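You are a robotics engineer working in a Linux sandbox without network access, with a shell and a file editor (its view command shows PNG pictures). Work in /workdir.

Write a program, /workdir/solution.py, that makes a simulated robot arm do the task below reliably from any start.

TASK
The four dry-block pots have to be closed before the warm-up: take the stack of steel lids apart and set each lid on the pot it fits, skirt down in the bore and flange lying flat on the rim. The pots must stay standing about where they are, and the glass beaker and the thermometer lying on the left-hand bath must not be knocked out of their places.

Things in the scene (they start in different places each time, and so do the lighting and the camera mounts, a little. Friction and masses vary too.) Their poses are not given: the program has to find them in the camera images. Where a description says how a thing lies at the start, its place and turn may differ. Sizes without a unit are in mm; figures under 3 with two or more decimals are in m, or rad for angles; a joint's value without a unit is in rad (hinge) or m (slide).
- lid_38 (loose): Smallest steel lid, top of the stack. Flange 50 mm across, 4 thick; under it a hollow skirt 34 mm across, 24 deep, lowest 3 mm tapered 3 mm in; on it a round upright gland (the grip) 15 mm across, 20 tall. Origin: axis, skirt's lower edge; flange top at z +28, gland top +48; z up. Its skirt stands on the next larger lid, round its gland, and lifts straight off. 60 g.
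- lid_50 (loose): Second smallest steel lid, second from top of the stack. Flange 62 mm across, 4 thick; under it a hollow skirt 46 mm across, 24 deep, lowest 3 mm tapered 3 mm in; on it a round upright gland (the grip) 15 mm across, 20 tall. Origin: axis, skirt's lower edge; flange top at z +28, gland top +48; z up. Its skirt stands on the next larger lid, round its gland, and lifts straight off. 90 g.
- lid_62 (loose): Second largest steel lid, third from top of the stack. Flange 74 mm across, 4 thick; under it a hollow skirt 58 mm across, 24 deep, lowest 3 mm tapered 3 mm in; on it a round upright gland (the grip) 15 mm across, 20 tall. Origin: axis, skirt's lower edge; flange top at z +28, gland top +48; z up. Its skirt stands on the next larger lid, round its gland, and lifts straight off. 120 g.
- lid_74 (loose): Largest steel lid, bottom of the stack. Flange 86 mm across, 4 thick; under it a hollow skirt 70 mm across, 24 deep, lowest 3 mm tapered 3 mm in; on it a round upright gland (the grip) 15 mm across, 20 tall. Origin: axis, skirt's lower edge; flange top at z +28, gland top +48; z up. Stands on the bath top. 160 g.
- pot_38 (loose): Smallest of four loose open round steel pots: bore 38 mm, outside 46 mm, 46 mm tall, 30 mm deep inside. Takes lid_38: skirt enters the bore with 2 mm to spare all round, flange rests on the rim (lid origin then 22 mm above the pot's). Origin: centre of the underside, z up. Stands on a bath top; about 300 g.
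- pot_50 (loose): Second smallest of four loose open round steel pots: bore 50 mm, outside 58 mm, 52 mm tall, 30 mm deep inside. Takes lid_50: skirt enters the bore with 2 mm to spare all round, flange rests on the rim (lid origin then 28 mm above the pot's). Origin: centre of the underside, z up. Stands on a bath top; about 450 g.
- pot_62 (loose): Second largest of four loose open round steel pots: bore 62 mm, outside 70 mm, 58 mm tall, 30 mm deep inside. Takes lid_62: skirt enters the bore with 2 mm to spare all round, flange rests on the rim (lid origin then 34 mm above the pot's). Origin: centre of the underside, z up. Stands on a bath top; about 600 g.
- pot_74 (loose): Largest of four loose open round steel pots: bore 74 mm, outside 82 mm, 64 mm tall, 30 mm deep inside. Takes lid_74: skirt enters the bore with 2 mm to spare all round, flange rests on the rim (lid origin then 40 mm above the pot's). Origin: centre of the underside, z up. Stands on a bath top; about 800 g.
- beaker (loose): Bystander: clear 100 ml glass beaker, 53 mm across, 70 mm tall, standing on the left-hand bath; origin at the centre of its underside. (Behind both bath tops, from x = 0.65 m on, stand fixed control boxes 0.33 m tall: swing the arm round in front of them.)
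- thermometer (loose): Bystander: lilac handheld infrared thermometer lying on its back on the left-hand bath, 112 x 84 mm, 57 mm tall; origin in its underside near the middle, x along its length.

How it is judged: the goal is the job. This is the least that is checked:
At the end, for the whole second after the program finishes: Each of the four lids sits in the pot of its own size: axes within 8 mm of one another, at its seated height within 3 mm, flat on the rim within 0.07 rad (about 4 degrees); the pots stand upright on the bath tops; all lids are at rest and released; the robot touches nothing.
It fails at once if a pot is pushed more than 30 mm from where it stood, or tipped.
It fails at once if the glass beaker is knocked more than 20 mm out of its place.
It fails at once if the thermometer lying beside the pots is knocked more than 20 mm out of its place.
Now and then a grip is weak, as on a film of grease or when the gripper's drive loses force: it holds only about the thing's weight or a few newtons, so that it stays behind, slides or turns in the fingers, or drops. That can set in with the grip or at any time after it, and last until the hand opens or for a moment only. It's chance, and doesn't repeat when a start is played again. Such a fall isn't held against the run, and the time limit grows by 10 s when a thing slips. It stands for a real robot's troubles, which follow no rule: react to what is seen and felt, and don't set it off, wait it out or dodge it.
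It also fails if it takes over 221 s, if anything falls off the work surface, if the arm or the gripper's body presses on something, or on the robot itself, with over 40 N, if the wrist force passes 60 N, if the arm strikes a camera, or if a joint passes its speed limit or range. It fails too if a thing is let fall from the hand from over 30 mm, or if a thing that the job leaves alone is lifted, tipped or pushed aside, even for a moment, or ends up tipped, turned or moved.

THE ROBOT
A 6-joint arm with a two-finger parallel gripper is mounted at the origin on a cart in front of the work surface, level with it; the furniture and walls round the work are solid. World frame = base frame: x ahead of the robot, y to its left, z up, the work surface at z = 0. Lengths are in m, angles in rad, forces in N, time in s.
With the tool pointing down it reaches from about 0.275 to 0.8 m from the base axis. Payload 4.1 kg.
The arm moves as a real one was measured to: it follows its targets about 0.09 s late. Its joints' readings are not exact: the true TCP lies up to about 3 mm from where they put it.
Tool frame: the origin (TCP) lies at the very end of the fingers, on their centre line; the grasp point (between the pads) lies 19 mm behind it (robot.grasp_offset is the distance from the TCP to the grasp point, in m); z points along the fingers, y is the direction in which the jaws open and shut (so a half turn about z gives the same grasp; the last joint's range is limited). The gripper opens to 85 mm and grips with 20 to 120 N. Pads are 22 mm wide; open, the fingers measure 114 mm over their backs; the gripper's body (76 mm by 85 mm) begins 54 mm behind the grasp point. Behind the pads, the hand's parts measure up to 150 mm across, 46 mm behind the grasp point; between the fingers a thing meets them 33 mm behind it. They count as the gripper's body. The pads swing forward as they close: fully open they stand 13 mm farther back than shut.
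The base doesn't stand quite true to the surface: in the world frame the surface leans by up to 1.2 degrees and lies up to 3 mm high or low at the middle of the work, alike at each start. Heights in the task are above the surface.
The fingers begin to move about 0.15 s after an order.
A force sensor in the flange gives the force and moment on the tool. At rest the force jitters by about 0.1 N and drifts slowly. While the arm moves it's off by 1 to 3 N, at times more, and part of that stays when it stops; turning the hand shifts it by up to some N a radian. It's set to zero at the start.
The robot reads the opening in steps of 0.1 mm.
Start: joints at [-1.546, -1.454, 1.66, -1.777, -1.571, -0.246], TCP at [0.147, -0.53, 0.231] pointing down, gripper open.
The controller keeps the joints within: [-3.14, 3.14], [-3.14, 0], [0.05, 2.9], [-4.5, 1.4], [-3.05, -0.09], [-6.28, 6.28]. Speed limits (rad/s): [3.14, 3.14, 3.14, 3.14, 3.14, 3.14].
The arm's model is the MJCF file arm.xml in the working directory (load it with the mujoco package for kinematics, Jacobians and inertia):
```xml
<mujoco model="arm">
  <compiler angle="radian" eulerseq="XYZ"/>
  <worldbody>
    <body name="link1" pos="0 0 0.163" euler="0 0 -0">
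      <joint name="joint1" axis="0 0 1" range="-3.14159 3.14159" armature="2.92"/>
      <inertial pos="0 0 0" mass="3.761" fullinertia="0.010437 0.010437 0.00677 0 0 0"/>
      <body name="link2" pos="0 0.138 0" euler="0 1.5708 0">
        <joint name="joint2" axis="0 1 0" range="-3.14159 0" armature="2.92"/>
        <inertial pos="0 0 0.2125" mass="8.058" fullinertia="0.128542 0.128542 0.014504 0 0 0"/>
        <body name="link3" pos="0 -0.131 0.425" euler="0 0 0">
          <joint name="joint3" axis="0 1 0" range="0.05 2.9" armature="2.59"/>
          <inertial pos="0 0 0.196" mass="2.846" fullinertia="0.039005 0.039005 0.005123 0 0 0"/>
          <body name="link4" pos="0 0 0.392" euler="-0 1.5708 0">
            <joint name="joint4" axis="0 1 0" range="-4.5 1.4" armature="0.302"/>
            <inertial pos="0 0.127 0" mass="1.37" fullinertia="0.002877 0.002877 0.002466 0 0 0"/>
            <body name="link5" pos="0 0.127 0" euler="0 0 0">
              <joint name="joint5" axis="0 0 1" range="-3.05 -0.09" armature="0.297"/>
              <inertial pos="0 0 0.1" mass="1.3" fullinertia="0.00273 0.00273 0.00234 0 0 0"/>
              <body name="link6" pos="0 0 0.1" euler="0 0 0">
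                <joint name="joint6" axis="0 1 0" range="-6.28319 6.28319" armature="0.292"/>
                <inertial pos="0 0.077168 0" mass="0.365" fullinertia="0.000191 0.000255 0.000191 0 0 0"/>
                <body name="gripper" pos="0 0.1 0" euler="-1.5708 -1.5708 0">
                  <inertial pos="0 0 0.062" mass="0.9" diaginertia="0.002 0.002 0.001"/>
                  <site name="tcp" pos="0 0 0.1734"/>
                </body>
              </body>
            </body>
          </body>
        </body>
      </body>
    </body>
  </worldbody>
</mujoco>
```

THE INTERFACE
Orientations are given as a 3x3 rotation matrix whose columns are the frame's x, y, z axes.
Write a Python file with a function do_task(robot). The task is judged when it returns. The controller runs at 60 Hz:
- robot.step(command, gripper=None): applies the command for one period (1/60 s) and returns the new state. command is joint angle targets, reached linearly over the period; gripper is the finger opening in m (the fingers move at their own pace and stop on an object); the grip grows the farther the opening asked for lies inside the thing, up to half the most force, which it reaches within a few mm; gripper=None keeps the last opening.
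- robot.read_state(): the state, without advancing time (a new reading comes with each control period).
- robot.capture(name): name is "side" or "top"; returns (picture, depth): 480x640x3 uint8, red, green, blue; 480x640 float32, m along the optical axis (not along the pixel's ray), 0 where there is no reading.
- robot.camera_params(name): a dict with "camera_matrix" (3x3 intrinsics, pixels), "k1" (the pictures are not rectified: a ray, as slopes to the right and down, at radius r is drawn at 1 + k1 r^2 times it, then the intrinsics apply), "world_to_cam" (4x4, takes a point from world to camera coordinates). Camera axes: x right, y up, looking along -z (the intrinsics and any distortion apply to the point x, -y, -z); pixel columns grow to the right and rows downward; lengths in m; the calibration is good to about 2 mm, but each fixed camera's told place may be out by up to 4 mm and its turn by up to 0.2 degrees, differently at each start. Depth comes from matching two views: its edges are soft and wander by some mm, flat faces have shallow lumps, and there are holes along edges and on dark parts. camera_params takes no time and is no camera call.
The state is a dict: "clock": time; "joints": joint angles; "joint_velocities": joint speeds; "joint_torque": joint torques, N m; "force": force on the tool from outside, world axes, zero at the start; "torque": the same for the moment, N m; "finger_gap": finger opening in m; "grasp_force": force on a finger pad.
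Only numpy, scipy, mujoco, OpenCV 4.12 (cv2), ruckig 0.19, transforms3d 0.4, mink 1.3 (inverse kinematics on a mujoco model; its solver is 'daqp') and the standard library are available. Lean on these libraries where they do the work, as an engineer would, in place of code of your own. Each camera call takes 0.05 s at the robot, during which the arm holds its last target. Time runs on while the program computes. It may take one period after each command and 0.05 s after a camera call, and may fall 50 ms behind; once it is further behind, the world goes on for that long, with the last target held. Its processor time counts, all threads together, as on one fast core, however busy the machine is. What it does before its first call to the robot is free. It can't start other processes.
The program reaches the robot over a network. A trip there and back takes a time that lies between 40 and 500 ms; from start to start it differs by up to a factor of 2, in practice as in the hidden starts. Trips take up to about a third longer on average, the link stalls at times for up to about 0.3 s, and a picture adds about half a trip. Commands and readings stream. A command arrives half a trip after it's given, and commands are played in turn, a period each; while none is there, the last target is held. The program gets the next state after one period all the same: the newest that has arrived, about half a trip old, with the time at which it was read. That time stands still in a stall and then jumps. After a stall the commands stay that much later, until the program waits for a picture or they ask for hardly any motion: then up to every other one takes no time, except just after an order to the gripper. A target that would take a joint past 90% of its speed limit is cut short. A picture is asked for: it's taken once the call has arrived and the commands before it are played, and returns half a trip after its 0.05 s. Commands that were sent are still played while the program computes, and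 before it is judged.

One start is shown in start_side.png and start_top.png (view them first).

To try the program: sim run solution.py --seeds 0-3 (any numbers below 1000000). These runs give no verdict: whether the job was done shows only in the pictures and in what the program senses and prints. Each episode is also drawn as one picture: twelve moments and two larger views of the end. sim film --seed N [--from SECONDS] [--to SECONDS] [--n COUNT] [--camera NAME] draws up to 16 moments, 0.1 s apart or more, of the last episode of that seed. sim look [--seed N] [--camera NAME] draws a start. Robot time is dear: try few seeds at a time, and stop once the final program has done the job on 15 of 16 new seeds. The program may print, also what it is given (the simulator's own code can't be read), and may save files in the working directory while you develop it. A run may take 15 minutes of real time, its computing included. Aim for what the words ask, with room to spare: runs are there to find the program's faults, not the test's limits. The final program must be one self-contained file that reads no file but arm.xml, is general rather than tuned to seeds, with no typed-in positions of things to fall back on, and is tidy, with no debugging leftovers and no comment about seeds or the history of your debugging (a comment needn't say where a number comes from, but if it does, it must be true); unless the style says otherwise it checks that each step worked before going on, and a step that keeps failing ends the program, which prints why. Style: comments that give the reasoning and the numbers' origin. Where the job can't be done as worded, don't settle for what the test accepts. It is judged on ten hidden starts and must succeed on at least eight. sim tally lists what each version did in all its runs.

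View /workdir/start_side.png

View /workdir/start_top.png

```bash
cd /workdir; ls -la; cat arm.xml | head -5; sim --help; nproc; python -V; python -c "import matplotlib; print('mpl')"
```

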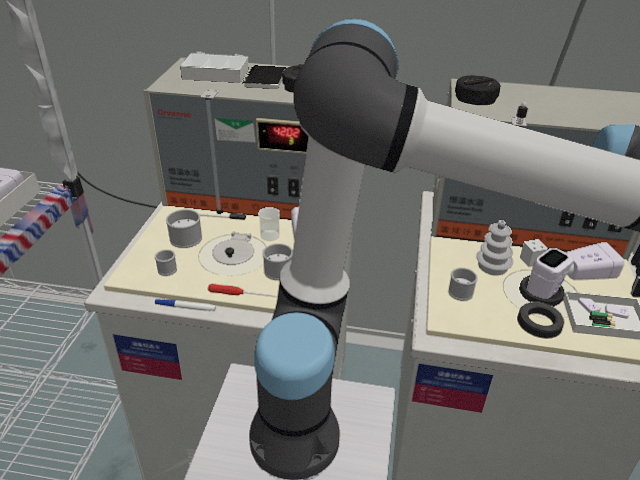

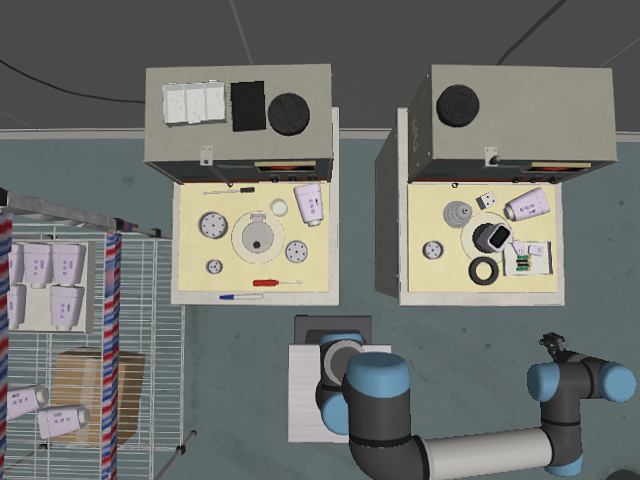

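```text
total 884
drwxr-xr-x  3 agent agent   4096 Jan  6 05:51 .
drwxr-xr-x 23 root  root    4096 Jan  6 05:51 ..
-rw-r--r--  1 agent agent   1908 Jan  1  1970 arm.xml
drwxr-xr-x  2 agent agent   4096 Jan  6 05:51 pics
-rw-r--r--  1 agent agent 506227 Jan  1  1970 start_side.png
-rw-r--r--  1 agent agent 378483 Jan  1  1970 start_top.png
<mujoco model="arm">
  <compiler angle="radian" eulerseq="XYZ"/>
  <worldbody>
    <body name="link1" pos="0 0 0.163" euler="0 0 -0">
      <joint name="joint1" axis="0 0 1" range="-3.14159 3.14159" armature="2.92"/>
usage: sim [-h] {run,look,film,tally} ...

positional arguments:
  {run,look,film,tally}

options:
  -h, --help            show this help message and exit
4
Python 3.13.15
Traceback (most recent call last):
  File "<string>", line 1, in <module>
    import matplotlib; print('mpl')
    ^^^^^^^^^^^^^^^^^
ModuleNotFoundError: No module named 'matplotlib'
```

```bash
cd /workdir; sim run --help; sim look --help; sim film --help; mkdir -p data; cat > grab.py <<'E'
import numpy as np, time, pickle, os
def do_task(robot):
    s=robot.read_state(); print(s, robot.grasp_offset)
    out={'state':s}
    for n in ('top','side'):
        out[n+'_p']=robot.camera_params(n)
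        out[n]=[]
        for i in range(6):
            out[n].append(robot.capture(n)); print(robot.read_state()['clock'])
        print(out[n+'_p'])
    k=len(os.listdir('data'))
    pickle.dump(out,open('data/g%d_%d.pkl'%(k,os.getpid()),'wb'))
E
time sim run grab.py --seeds 0-3; ls data pics
```

```text
usage: sim run [-h] [--seeds SEEDS] [--film] program

positional arguments:
  program

options:
  -h, --help     show this help message and exit
  --seeds SEEDS
  --film
usage: sim look [-h] [--seed SEED] [--camera CAMERA]

options:
  -h, --help       show this help message and exit
  --seed SEED
  --camera CAMERA
usage: sim film [-h] [--seed SEED] [--from START] [--to STOP] [--n N]
                [--camera CAMERA]

options:
  -h, --help       show this help message and exit
  --seed SEED
  --from START
  --to STOP
  --n N
  --camera CAMERA
seed 0: ran (5.32 s)
  peaks (forces smoothed over 0.04 s; joint_speed as a share of its limit): {'wrist_N': 0.02, 'joint_speed': 0.0}
  printed:
    {'clock': 0.0, 'joints': array([-1.546116, -1.453512,  1.660032, -1.777296, -1.5708  , -0.246144]), 'joint_velocities': array([ 0.00070086, -0.00010033, -0.00059216, -0.00074344, -0.00013721,
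           -0.00046879]), 'joint_torque': array([-4.39106150e-01, -2.79902046e+01, -2.26593835e+01, -2.51547309e+00,
           -3.32210203e-02,  2.00261122e-03]), 'force': array([0., 0., 0.]), 'torque': array([-3.63879715e-05, -5.11990384e-04,  3.09708308e-04]), 'grasp_force': 0.0, 'finger_gap': 0.085432} 0.0187
    0.2417
    0.5917
    0.925
    1.225
    1.5917
    1.9083
    {'camera_matrix': array([[480.56856125,   0.        , 317.48705083],
           [  0.        , 480.56856125, 237.18060334],
           [  0.        ,   0.        ,   1.        ]]), 'k1': -0.050854253790436586, 'world_to_cam': array([[ 0.00405656, -0.99998662,  0.00320897,  0.0669352 ],
           [ 0.99495679,  0.00435773,  0.10020976, -0.49963136],
           [-0.1002224 ,  0.00278628,  0.99496116, -1.42559502],
           [ 0.        ,  0.        ,  0.        ,  1.        ]])}
    2.25
    2.55
    2.9
    3.225
    3.575
    3.925
    {'camera_matrix': array([[574.03389094,   0.        , 322.90570217],
           [  0.        , 574.03389094, 235.91825348],
           [  0.        ,   0.        ,   1.        ]]), 'k1': 0.025584856940876685, 'world_to_cam': array([[ 0.13285906, -0.99104164, -0.01359938, -0.02380307],
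           [ 0.55400706,  0.06287884,  0.83013398, -0.33081234],
           [-0.82184223, -0.11782498,  0.55739808, -0.96901541],
           [ 0.        ,  0.        ,  0.        ,  1.        ]])}
seed 1: ran (4.93 s)
  peaks (forces smoothed over 0.04 s; joint_speed as a share of its limit): {'wrist_N': 0.02, 'joint_speed': 0.0}
  printed:
    {'clock': 0.0, 'joints': array([-1.546092, -1.453488,  1.660008, -1.77732 , -1.5708  , -0.246084]), 'joint_velocities': array([ 5.19554480e-06,  3.90065836e-04, -4.43785109e-04, -3.66625596e-04,
            1.79859304e-03,  4.08977190e-04]), 'joint_torque': array([-4.38050142e-01, -2.79965902e+01, -2.26569733e+01, -2.51474990e+00,
           -2.78398396e-02,  4.58954147e-03]), 'force': array([0., 0., 0.]), 'torque': array([0.00593426, 0.00395594, 0.00223609]), 'grasp_force': 0.0, 'finger_gap': 0.085432} 0.0187
    0.2167
    0.5417
    0.8417
    1.1833
    1.4667
    1.7583
    {'camera_matrix': array([[480.56856125,   0.        , 317.48705083],
           [  0.        , 480.56856125, 237.18060334],
           [  0.        ,   0.        ,   1.        ]]), 'k1': -0.050854253790436586, 'world_to_cam': array([[-0.01947505, -0.99978455,  0.00718128,  0.0580354 ],
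           [ 0.99684341, -0.01886382,  0.07711917, -0.46698718],
           [-0.07696709,  0.00866051,  0.99699602, -1.43413511],
           [ 0.        ,  0.        ,  0.        ,  1.        ]])}
    2.0667
    2.375
    2.6667
    2.9583
    3.2333
    3.5417
    {'camera_matrix': array([[574.03389094,   0.        , 322.90570217],
           [  0.        , 574.03389094, 235.91825348],
           [  0.        ,   0.        ,   1.        ]]), 'k1': 0.025584856940876685, 'world_to_cam': array([[ 0.12945945, -0.99157857, -0.00349243, -0.03111965],
           [ 0.57818136,  0.07262445,  0.81266968, -0.32988472],
           [-0.8055722 , -0.10722703,  0.58271416, -0.97765497],
           [ 0.        ,  0.        ,  0.        ,  1.        ]])}
seed 2: ran (4.95 s)
  peaks (forces smoothed over 0.04 s; joint_speed as a share of its limit): {'wrist_N': 0.02, 'joint_speed': 0.0}
  printed:
    {'clock': 0.0, 'joints': array([-1.546068, -1.453488,  1.66002 , -1.777296, -1.570824, -0.246072]), 'joint_velocities': array([-1.20254068e-04, -2.38019199e-04,  1.05497992e-03,  3.82034404e-05,
            1.31114811e-03, -1.20849147e-03]), 'joint_torque': array([-4.39088656e-01, -2.80008828e+01, -2.26595738e+01, -2.51557017e+00,
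           -3.27791532e-02, -3.45306017e-03]), 'force': array([0., 0., 0.]), 'torque': array([-9.10976189e-05,  8.62118283e-04,  6.50117752e-04]), 'grasp_force': 0.0, 'finger_gap': 0.085432} 0.0187
    0.2667
    0.5667
    0.8667
    1.175
    1.475
    1.7583
    {'camera_matrix': array([[480.56856125,   0.        , 317.48705083],
           [  0.        , 480.56856125, 237.18060334],
           [  0.        ,   0.        ,   1.        ]]), 'k1': -0.050854253790436586, 'world_to_cam': array([[-2.89934232e-02, -9.99572611e-01, -3.73856813e-03,
             7.05242659e-02],
           [ 9.94889319e-01, -2.92190728e-02,  9.66513749e-02,
            -4.81164788e-01],
           [-9.67193047e-02, -9.17207283e-04,  9.95311275e-01,
            -1.45183862e+00],
           [ 0.00000000e+00,  0.00000000e+00,  0.00000000e+00,
             1.00000000e+00]])}
    2.0417
    2.3583
    2.6333
    2.9583
    3.2583
    3.5667
    {'camera_matrix': array([[574.03389094,   0.        , 322.90570217],
           [  0.        , 574.03389094, 235.91825348],
           [  0.        ,   0.        ,   1.        ]]), 'k1': 0.025584856940876685, 'world_to_cam': array([[ 0.1581375 , -0.9872932 , -0.01564153, -0.01048617],
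           [ 0.55357094,  0.07552742,  0.82937014, -0.35592235],
           [-0.81765014, -0.13981322,  0.55848055, -0.96236954],
           [ 0.        ,  0.        ,  0.        ,  1.        ]])}
seed 3: ran (5.81 s)
  peaks (forces smoothed over 0.04 s; joint_speed as a share of its limit): {'wrist_N': 0.02, 'joint_speed': 0.0}
  printed:
    {'clock': 0.0, 'joints': array([-1.546092, -1.453488,  1.659996, -1.777296, -1.570764, -0.246096]), 'joint_velocities': array([-0.00028592,  0.00071536,  0.00052535,  0.00023845,  0.00050286,
           -0.00097225]), 'joint_torque': array([-4.43164416e-01, -2.80080946e+01, -2.26606709e+01, -2.51010686e+00,
           -3.04812032e-02, -6.43604465e-04]), 'force': array([0., 0., 0.]), 'torque': array([-0.00467171,  0.00073172,  0.00356136]), 'grasp_force': 0.0, 'finger_gap': 0.085432} 0.0187
    0.2583
    0.6667
    1.0333
    1.4083
    1.7833
    2.15
    {'camera_matrix': array([[480.56856125,   0.        , 317.48705083],
           [  0.        , 480.56856125, 237.18060334],
           [  0.        ,   0.        ,   1.        ]]), 'k1': -0.050854253790436586, 'world_to_cam': array([[-0.01251636, -0.99991731, -0.00295224,  0.06338739],
           [ 0.99636601, -0.01272056,  0.08421974, -0.47917136],
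           [-0.08425033, -0.00188738,  0.99644283, -1.45202631],
           [ 0.        ,  0.        ,  0.        ,  1.        ]])}
    2.5333
    2.9
    3.275
    3.625
    4.0083
    4.3917
    {'camera_matrix': array([[574.03389094,   0.        , 322.90570217],
           [  0.        , 574.03389094, 235.91825348],
           [  0.        ,   0.        ,   1.        ]]), 'k1': 0.025584856940876685, 'world_to_cam': array([[ 0.18407721, -0.98243422,  0.03063619, -0.03224363],
           [ 0.54996813,  0.12877962,  0.82519747, -0.33224645],
           [-0.81464755, -0.13505111,  0.56401291, -0.98101762],
           [ 0.        ,  0.        ,  0.        ,  1.        ]])}
4 run
data:
g0_922.pkl
g1_923.pkl
g2_918.pkl
g3_925.pkl

pics:

real	0m49.621s
user	0m0.061s
sys	0m0.021s
```

```bash
cd /workdir; cat > v.py <<'E'
import pickle,glob,numpy as np,cv2
def rays(p):
    K=p['camera_matrix'];u,v=np.meshgrid(np.arange(640),np.arange(480))
    xd=(u-K[0,2])/K[0,0];yd=(v-K[1,2])/K[1,1];x,y=xd,yd
    for _ in range(8):
        s=1+p['k1']*(x*x+y*y);x,y=xd/s,yd/s
    return np.stack([x,-y,-np.ones_like(x)],-1)
def cloud(p,d):
    T=np.linalg.inv(p['world_to_cam']);return (rays(p)*d[...,None])@T[:3,:3].T+T[:3,3]
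if __name__=='__main__':
  rows=[];rows2=[]
  for f in sorted(glob.glob('data/g*.pkl')):
    o=pickle.load(open(f,'rb'))
    im=np.mean([a[0] for a in o['top']],0).astype(np.uint8)[...,::-1]
    D=np.array([a[1] for a in o['top']]);n=(D>0).sum(0);d=D.sum(0)/np.maximum(n,1)
    print(np.median(D.std(0)[n==6]), np.std([a[0].astype(float) for a in o['top']],0).mean())
    z=cloud(o['top_p'],d)[...,2]
    zc=cv2.applyColorMap(np.clip((z+.02)/.15*255,0,255).astype(np.uint8),cv2.COLORMAP_TURBO);zc[n==0]=0
    c=lambda a:cv2.resize(a[165:315,160:580],None,fx=4,fy=4,interpolation=cv2.INTER_NEAREST)
    cv2.imwrite(f[:-4]+'_t.png',np.vstack([c(im),c(zc)]))
    rows.append(cv2.resize(im[165:315,160:580],None,fx=2,fy=2,interpolation=cv2.INTER_CUBIC))
    im=np.mean([a[0] for a in o['side']],0).astype(np.uint8)[...,::-1]
    rows2.append(cv2.resize(im[170:370,80:640],None,fx=1.5,fy=1.5,interpolation=cv2.INTER_CUBIC))
    D=np.array([a[1] for a in o['side']]);n=(D>0).sum(0);d=D.sum(0)/np.maximum(n,1)
    z=cloud(o['side_p'],d)[...,2]
    zc=cv2.applyColorMap(np.clip((z+.02)/.15*255,0,255).astype(np.uint8),cv2.COLORMAP_TURBO);zc[n==0]=0
    c=lambda a:cv2.resize(a[170:370,80:640],None,fx=3,fy=3,interpolation=cv2.INTER_NEAREST)
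    cv2.imwrite(f[:-4]+'_s.png',np.vstack([c(im),c(zc)]))
  cv2.imwrite('all.png',np.hstack([np.vstack(rows),np.vstack(rows2)]))
E
python v.py
```

View /workdir/all.png

View /workdir/data/g0_922_t.png

View /workdir/data/g0_922_s.png

```text
0.0034330685 0.5665607076853562
0.0035160764 0.5628803172801262
0.003340615 0.5523535792716802
0.0034876068 0.5558702940182093
```

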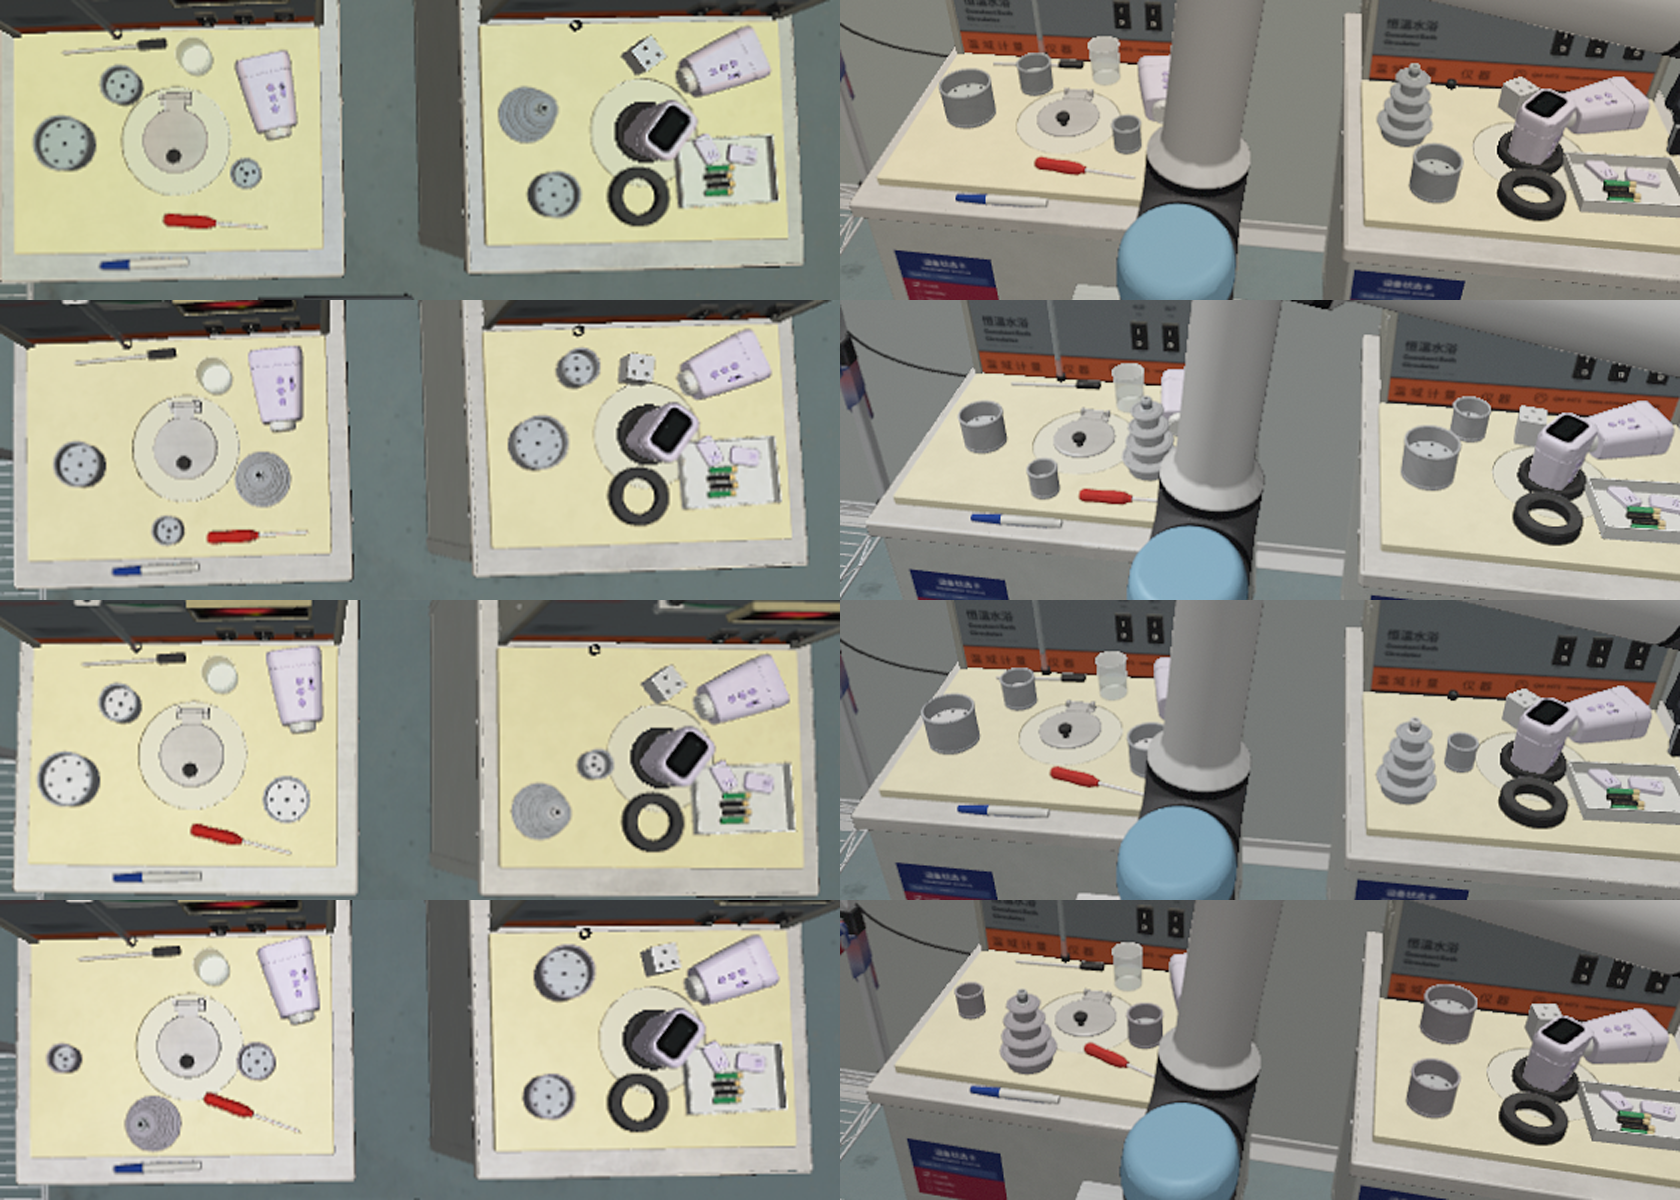

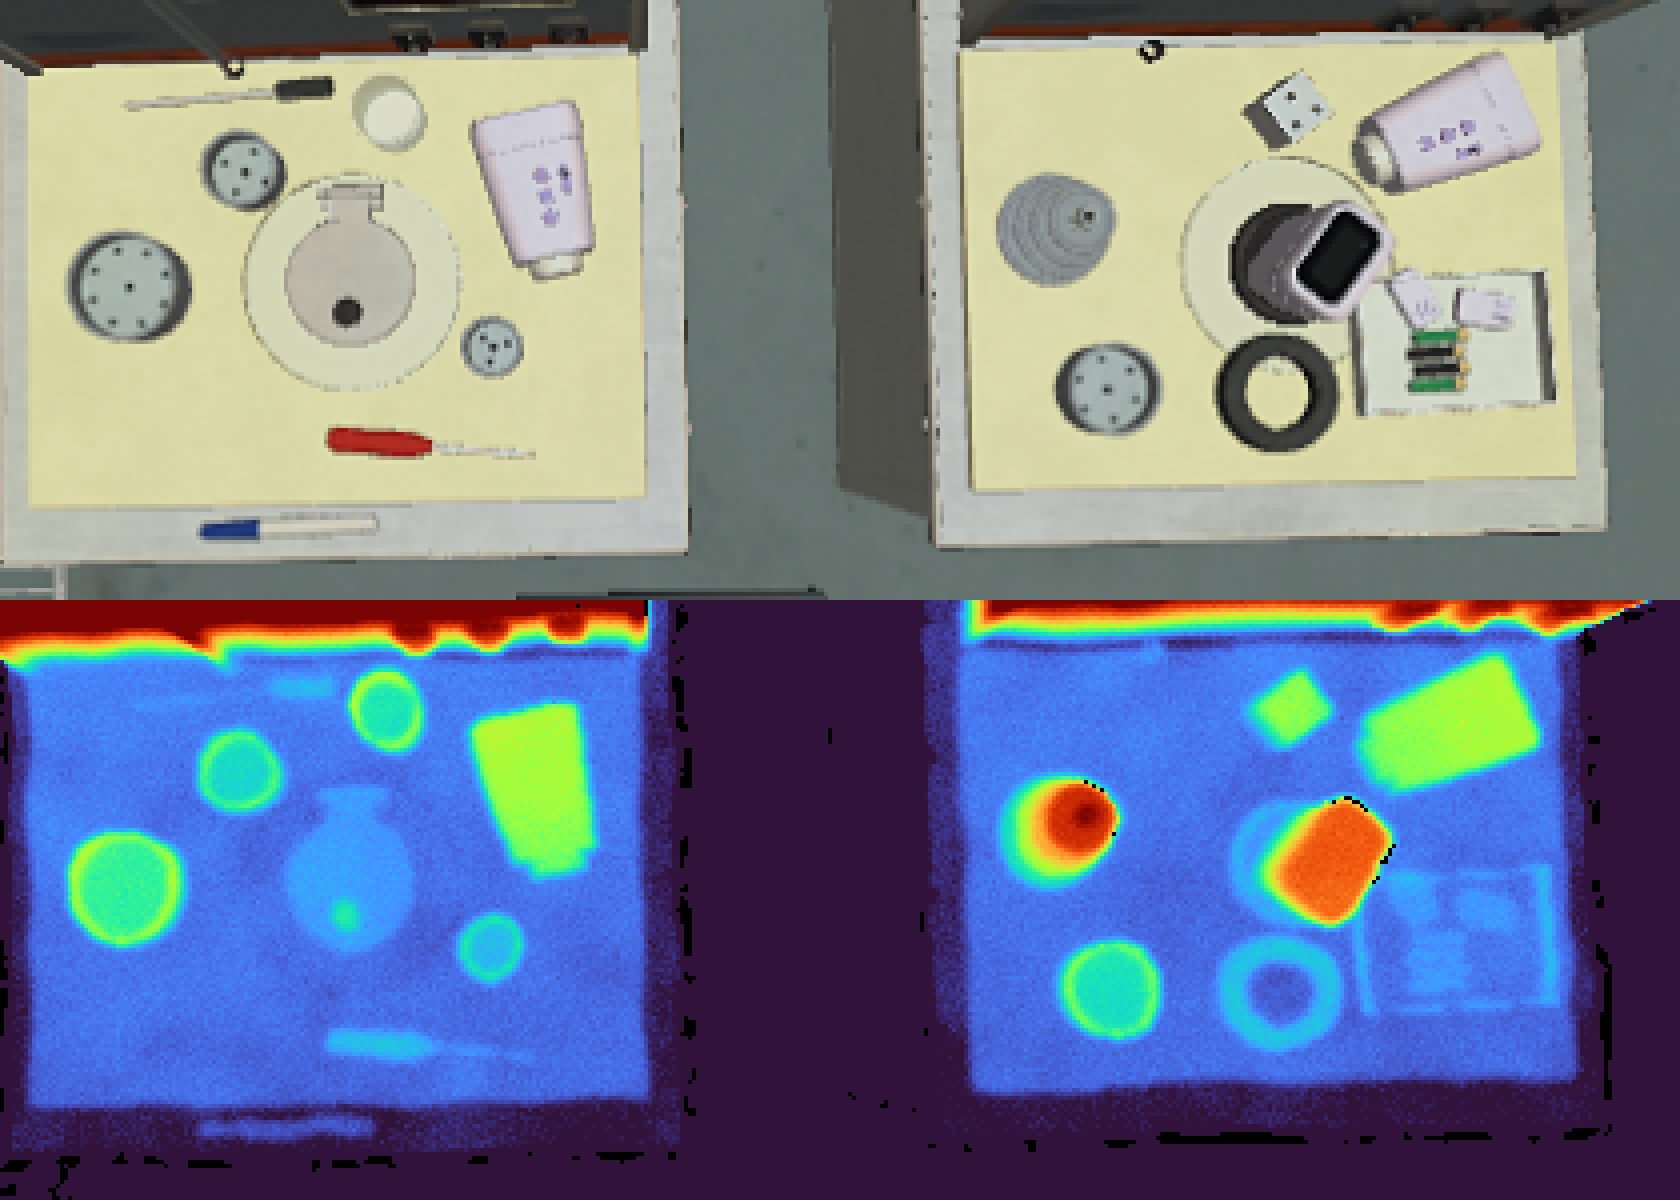

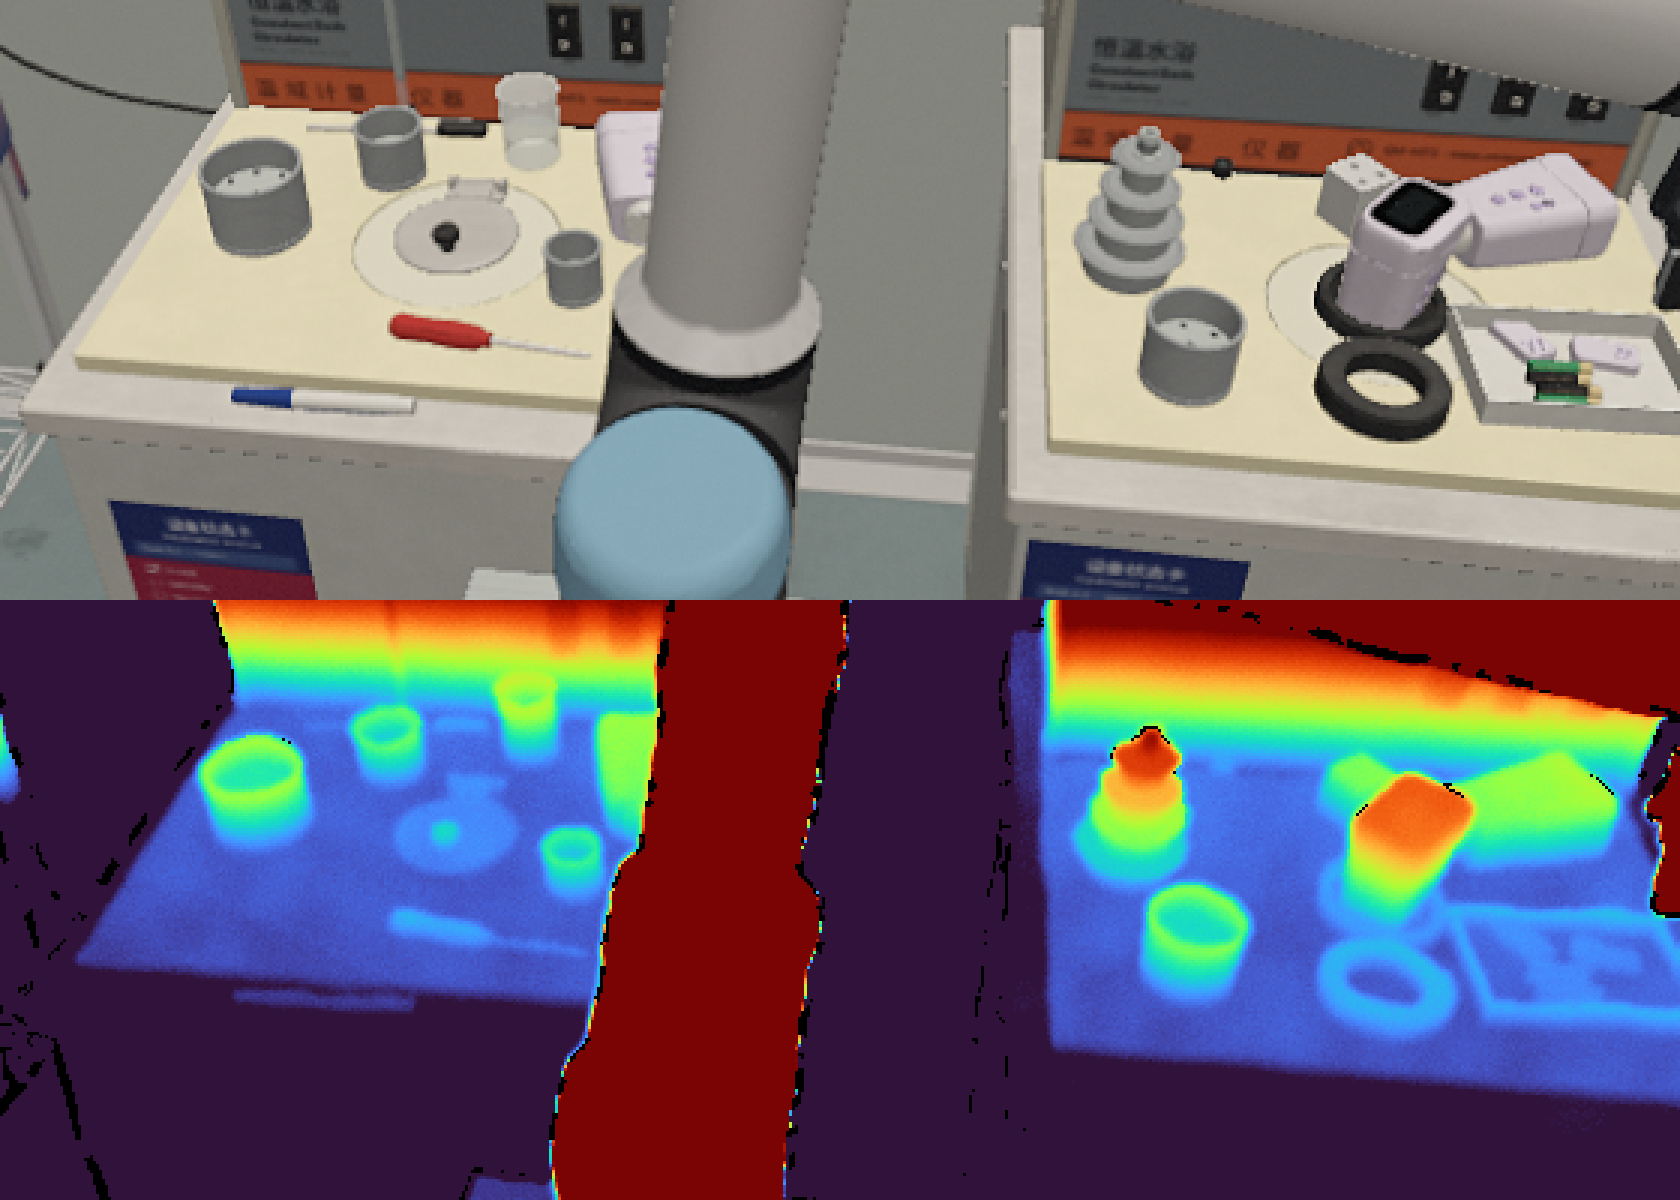

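```bash
cd /workdir; cat > v2.py <<'E'
from v import *
rows=[];maps=[]
for f in sorted(glob.glob('data/g*.pkl')):
    o=pickle.load(open(f,'rb'))
    for n in ('top','side'):
        im=np.mean([a[0] for a in o[n]],0)
        D=np.array([a[1] for a in o[n]]);c=(D>0).sum(0);d=D.sum(0)/np.maximum(c,1)
        P=cloud(o[n+'_p'],d)
        yel=(im[...,0]+im[...,1])/2-im[...,2]
        m=(yel>25)&(abs(P[...,2])<.02)&(c==6)
        m=cv2.erode(m.astype(np.uint8),np.ones((5,5)))>0
        s=''
        for mm in (m,m&(P[...,1]>0),m&(P[...,1]<0)):
            Q=P[mm];A=np.c_[Q[:,0]-.48,Q[:,1],np.ones(len(Q))];k=np.linalg.lstsq(A,Q[:,2],rcond=None)[0]
            s+=' %s sd %.1f'%(np.round(k*1000,1),np.std(A@k-Q[:,2])*1000)
        print(n,s,np.median(im[m],0), Q.min(0).round(3),Q.max(0).round(3))
        if n=='top':
            H=np.full((300,700),-.05);ii=((.8-P[...,0])/.002).astype(int);jj=((.7-P[...,1])/.002).astype(int)
            ok=(c>0)&(ii>=0)&(ii<300)&(jj>=0)&(jj<700);np.maximum.at(H,(ii[ok],jj[ok]),P[...,2][ok])
            H=cv2.dilate(H,np.ones((2,2)))
            I=cv2.applyColorMap(np.clip((H+.05)/.45*255,0,255).astype(np.uint8),cv2.COLORMAP_TURBO)
            for x in (.3,.4,.5,.6,.65):I[int((.8-x)/.002),::4]=255
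            for y in np.arange(-.6,.7,.1):I[::4,int((.7-y)/.002)]=255
            maps.append(I)
            z=np.where((P[...,0]<.6)&(P[...,0]>.33)&(P[...,1]>-.33)&(P[...,1]<.5)&(c>0),P[...,2],0)
            v,u=np.unravel_index(z.argmax(),z.shape);print(P[v,u])
            a=im[v-24:v+24,u-24:u+24]
            r=lambda a:cv2.resize(np.clip(a,0,255).astype(np.uint8),None,fx=8,fy=8,interpolation=cv2.INTER_NEAREST)
            rows.append(np.vstack([r((a[...,::-1]-60)*1.5),r(np.dstack([yel[v-24:v+24,u-24:u+24]*3+60]*3))]))
cv2.imwrite('a.png',np.vstack([np.hstack(maps[:2]),np.hstack(maps[2:])]));cv2.imwrite('b.png',np.hstack(rows))
E
python v2.py
```

View /workdir/a.png

View /workdir/b.png

```text
top  [13.8  1.   0.6] sd 2.1 [12.4  2.   0.3] sd 2.3 [15.3 -0.   0.2] sd 1.8 [217.33333333 216.16666667 168.5       ] [ 0.317 -0.674 -0.008] [ 0.645 -0.212  0.008]
[ 0.5101357  -0.26984152  0.13034501]
side  [26.9 -0.5 -3.3] sd 2.4 [27.7 -8.3 -0.5] sd 2.8 [27.3  0.7 -2.9] sd 2.0 [222.83333333 213.16666667 181.33333333] [ 0.313 -0.684 -0.015] [ 0.67  -0.22   0.013]
top  [16.9  0.5 -1.7] sd 2.4 [16.2 -0.9 -1.3] sd 2.7 [17.9  2.6 -0.8] sd 1.7 [223.         218.16666667 178.33333333] [ 0.324 -0.68  -0.011] [ 0.651 -0.217  0.006]
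[0.43291763 0.13580718 0.12664062]
side  [24.5  2.6  3.7] sd 2.0 [28.1 -8.6  8. ] sd 2.2 [23.8  2.3  3.4] sd 1.6 [223.16666667 217.5        190.16666667] [ 0.312 -0.672 -0.01 ] [ 0.667 -0.211  0.014]
top  [16.  -1.7  3.5] sd 1.7 [17.1 -0.7  3.3] sd 1.7 [14.9 -2.8  3.1] sd 1.7 [227. 221. 179.] [ 0.323 -0.678 -0.004] [ 0.649 -0.216  0.012]
[ 0.39538549 -0.26475138  0.12936509]
side  [25.8  1.6 -5.4] sd 3.0 [24.  -6.3 -2.9] sd 3.5 [27.   1.7 -5.4] sd 2.3 [216.66666667 211.         184.16666667] [ 0.314 -0.676 -0.013] [ 0.666 -0.215  0.013]
top  [12.5 -3.7 -1.5] sd 2.1 [11.8 -5.3 -1.1] sd 2.3 [13.8 -1.9 -0.8] sd 1.8 [230.83333333 224.83333333 187.        ] [ 0.32  -0.683 -0.008] [ 0.648 -0.222  0.009]
[0.36104585 0.30426989 0.12076128]
side  [21.8 -3.6 -0.6] sd 2.5 [ 21.5 -10.4   1.9] sd 3.2 [22.9 -8.6 -2.7] sd 1.4 [218.33333333 211.33333333 183.83333333] [ 0.315 -0.686 -0.007] [ 0.669 -0.219  0.013]
```

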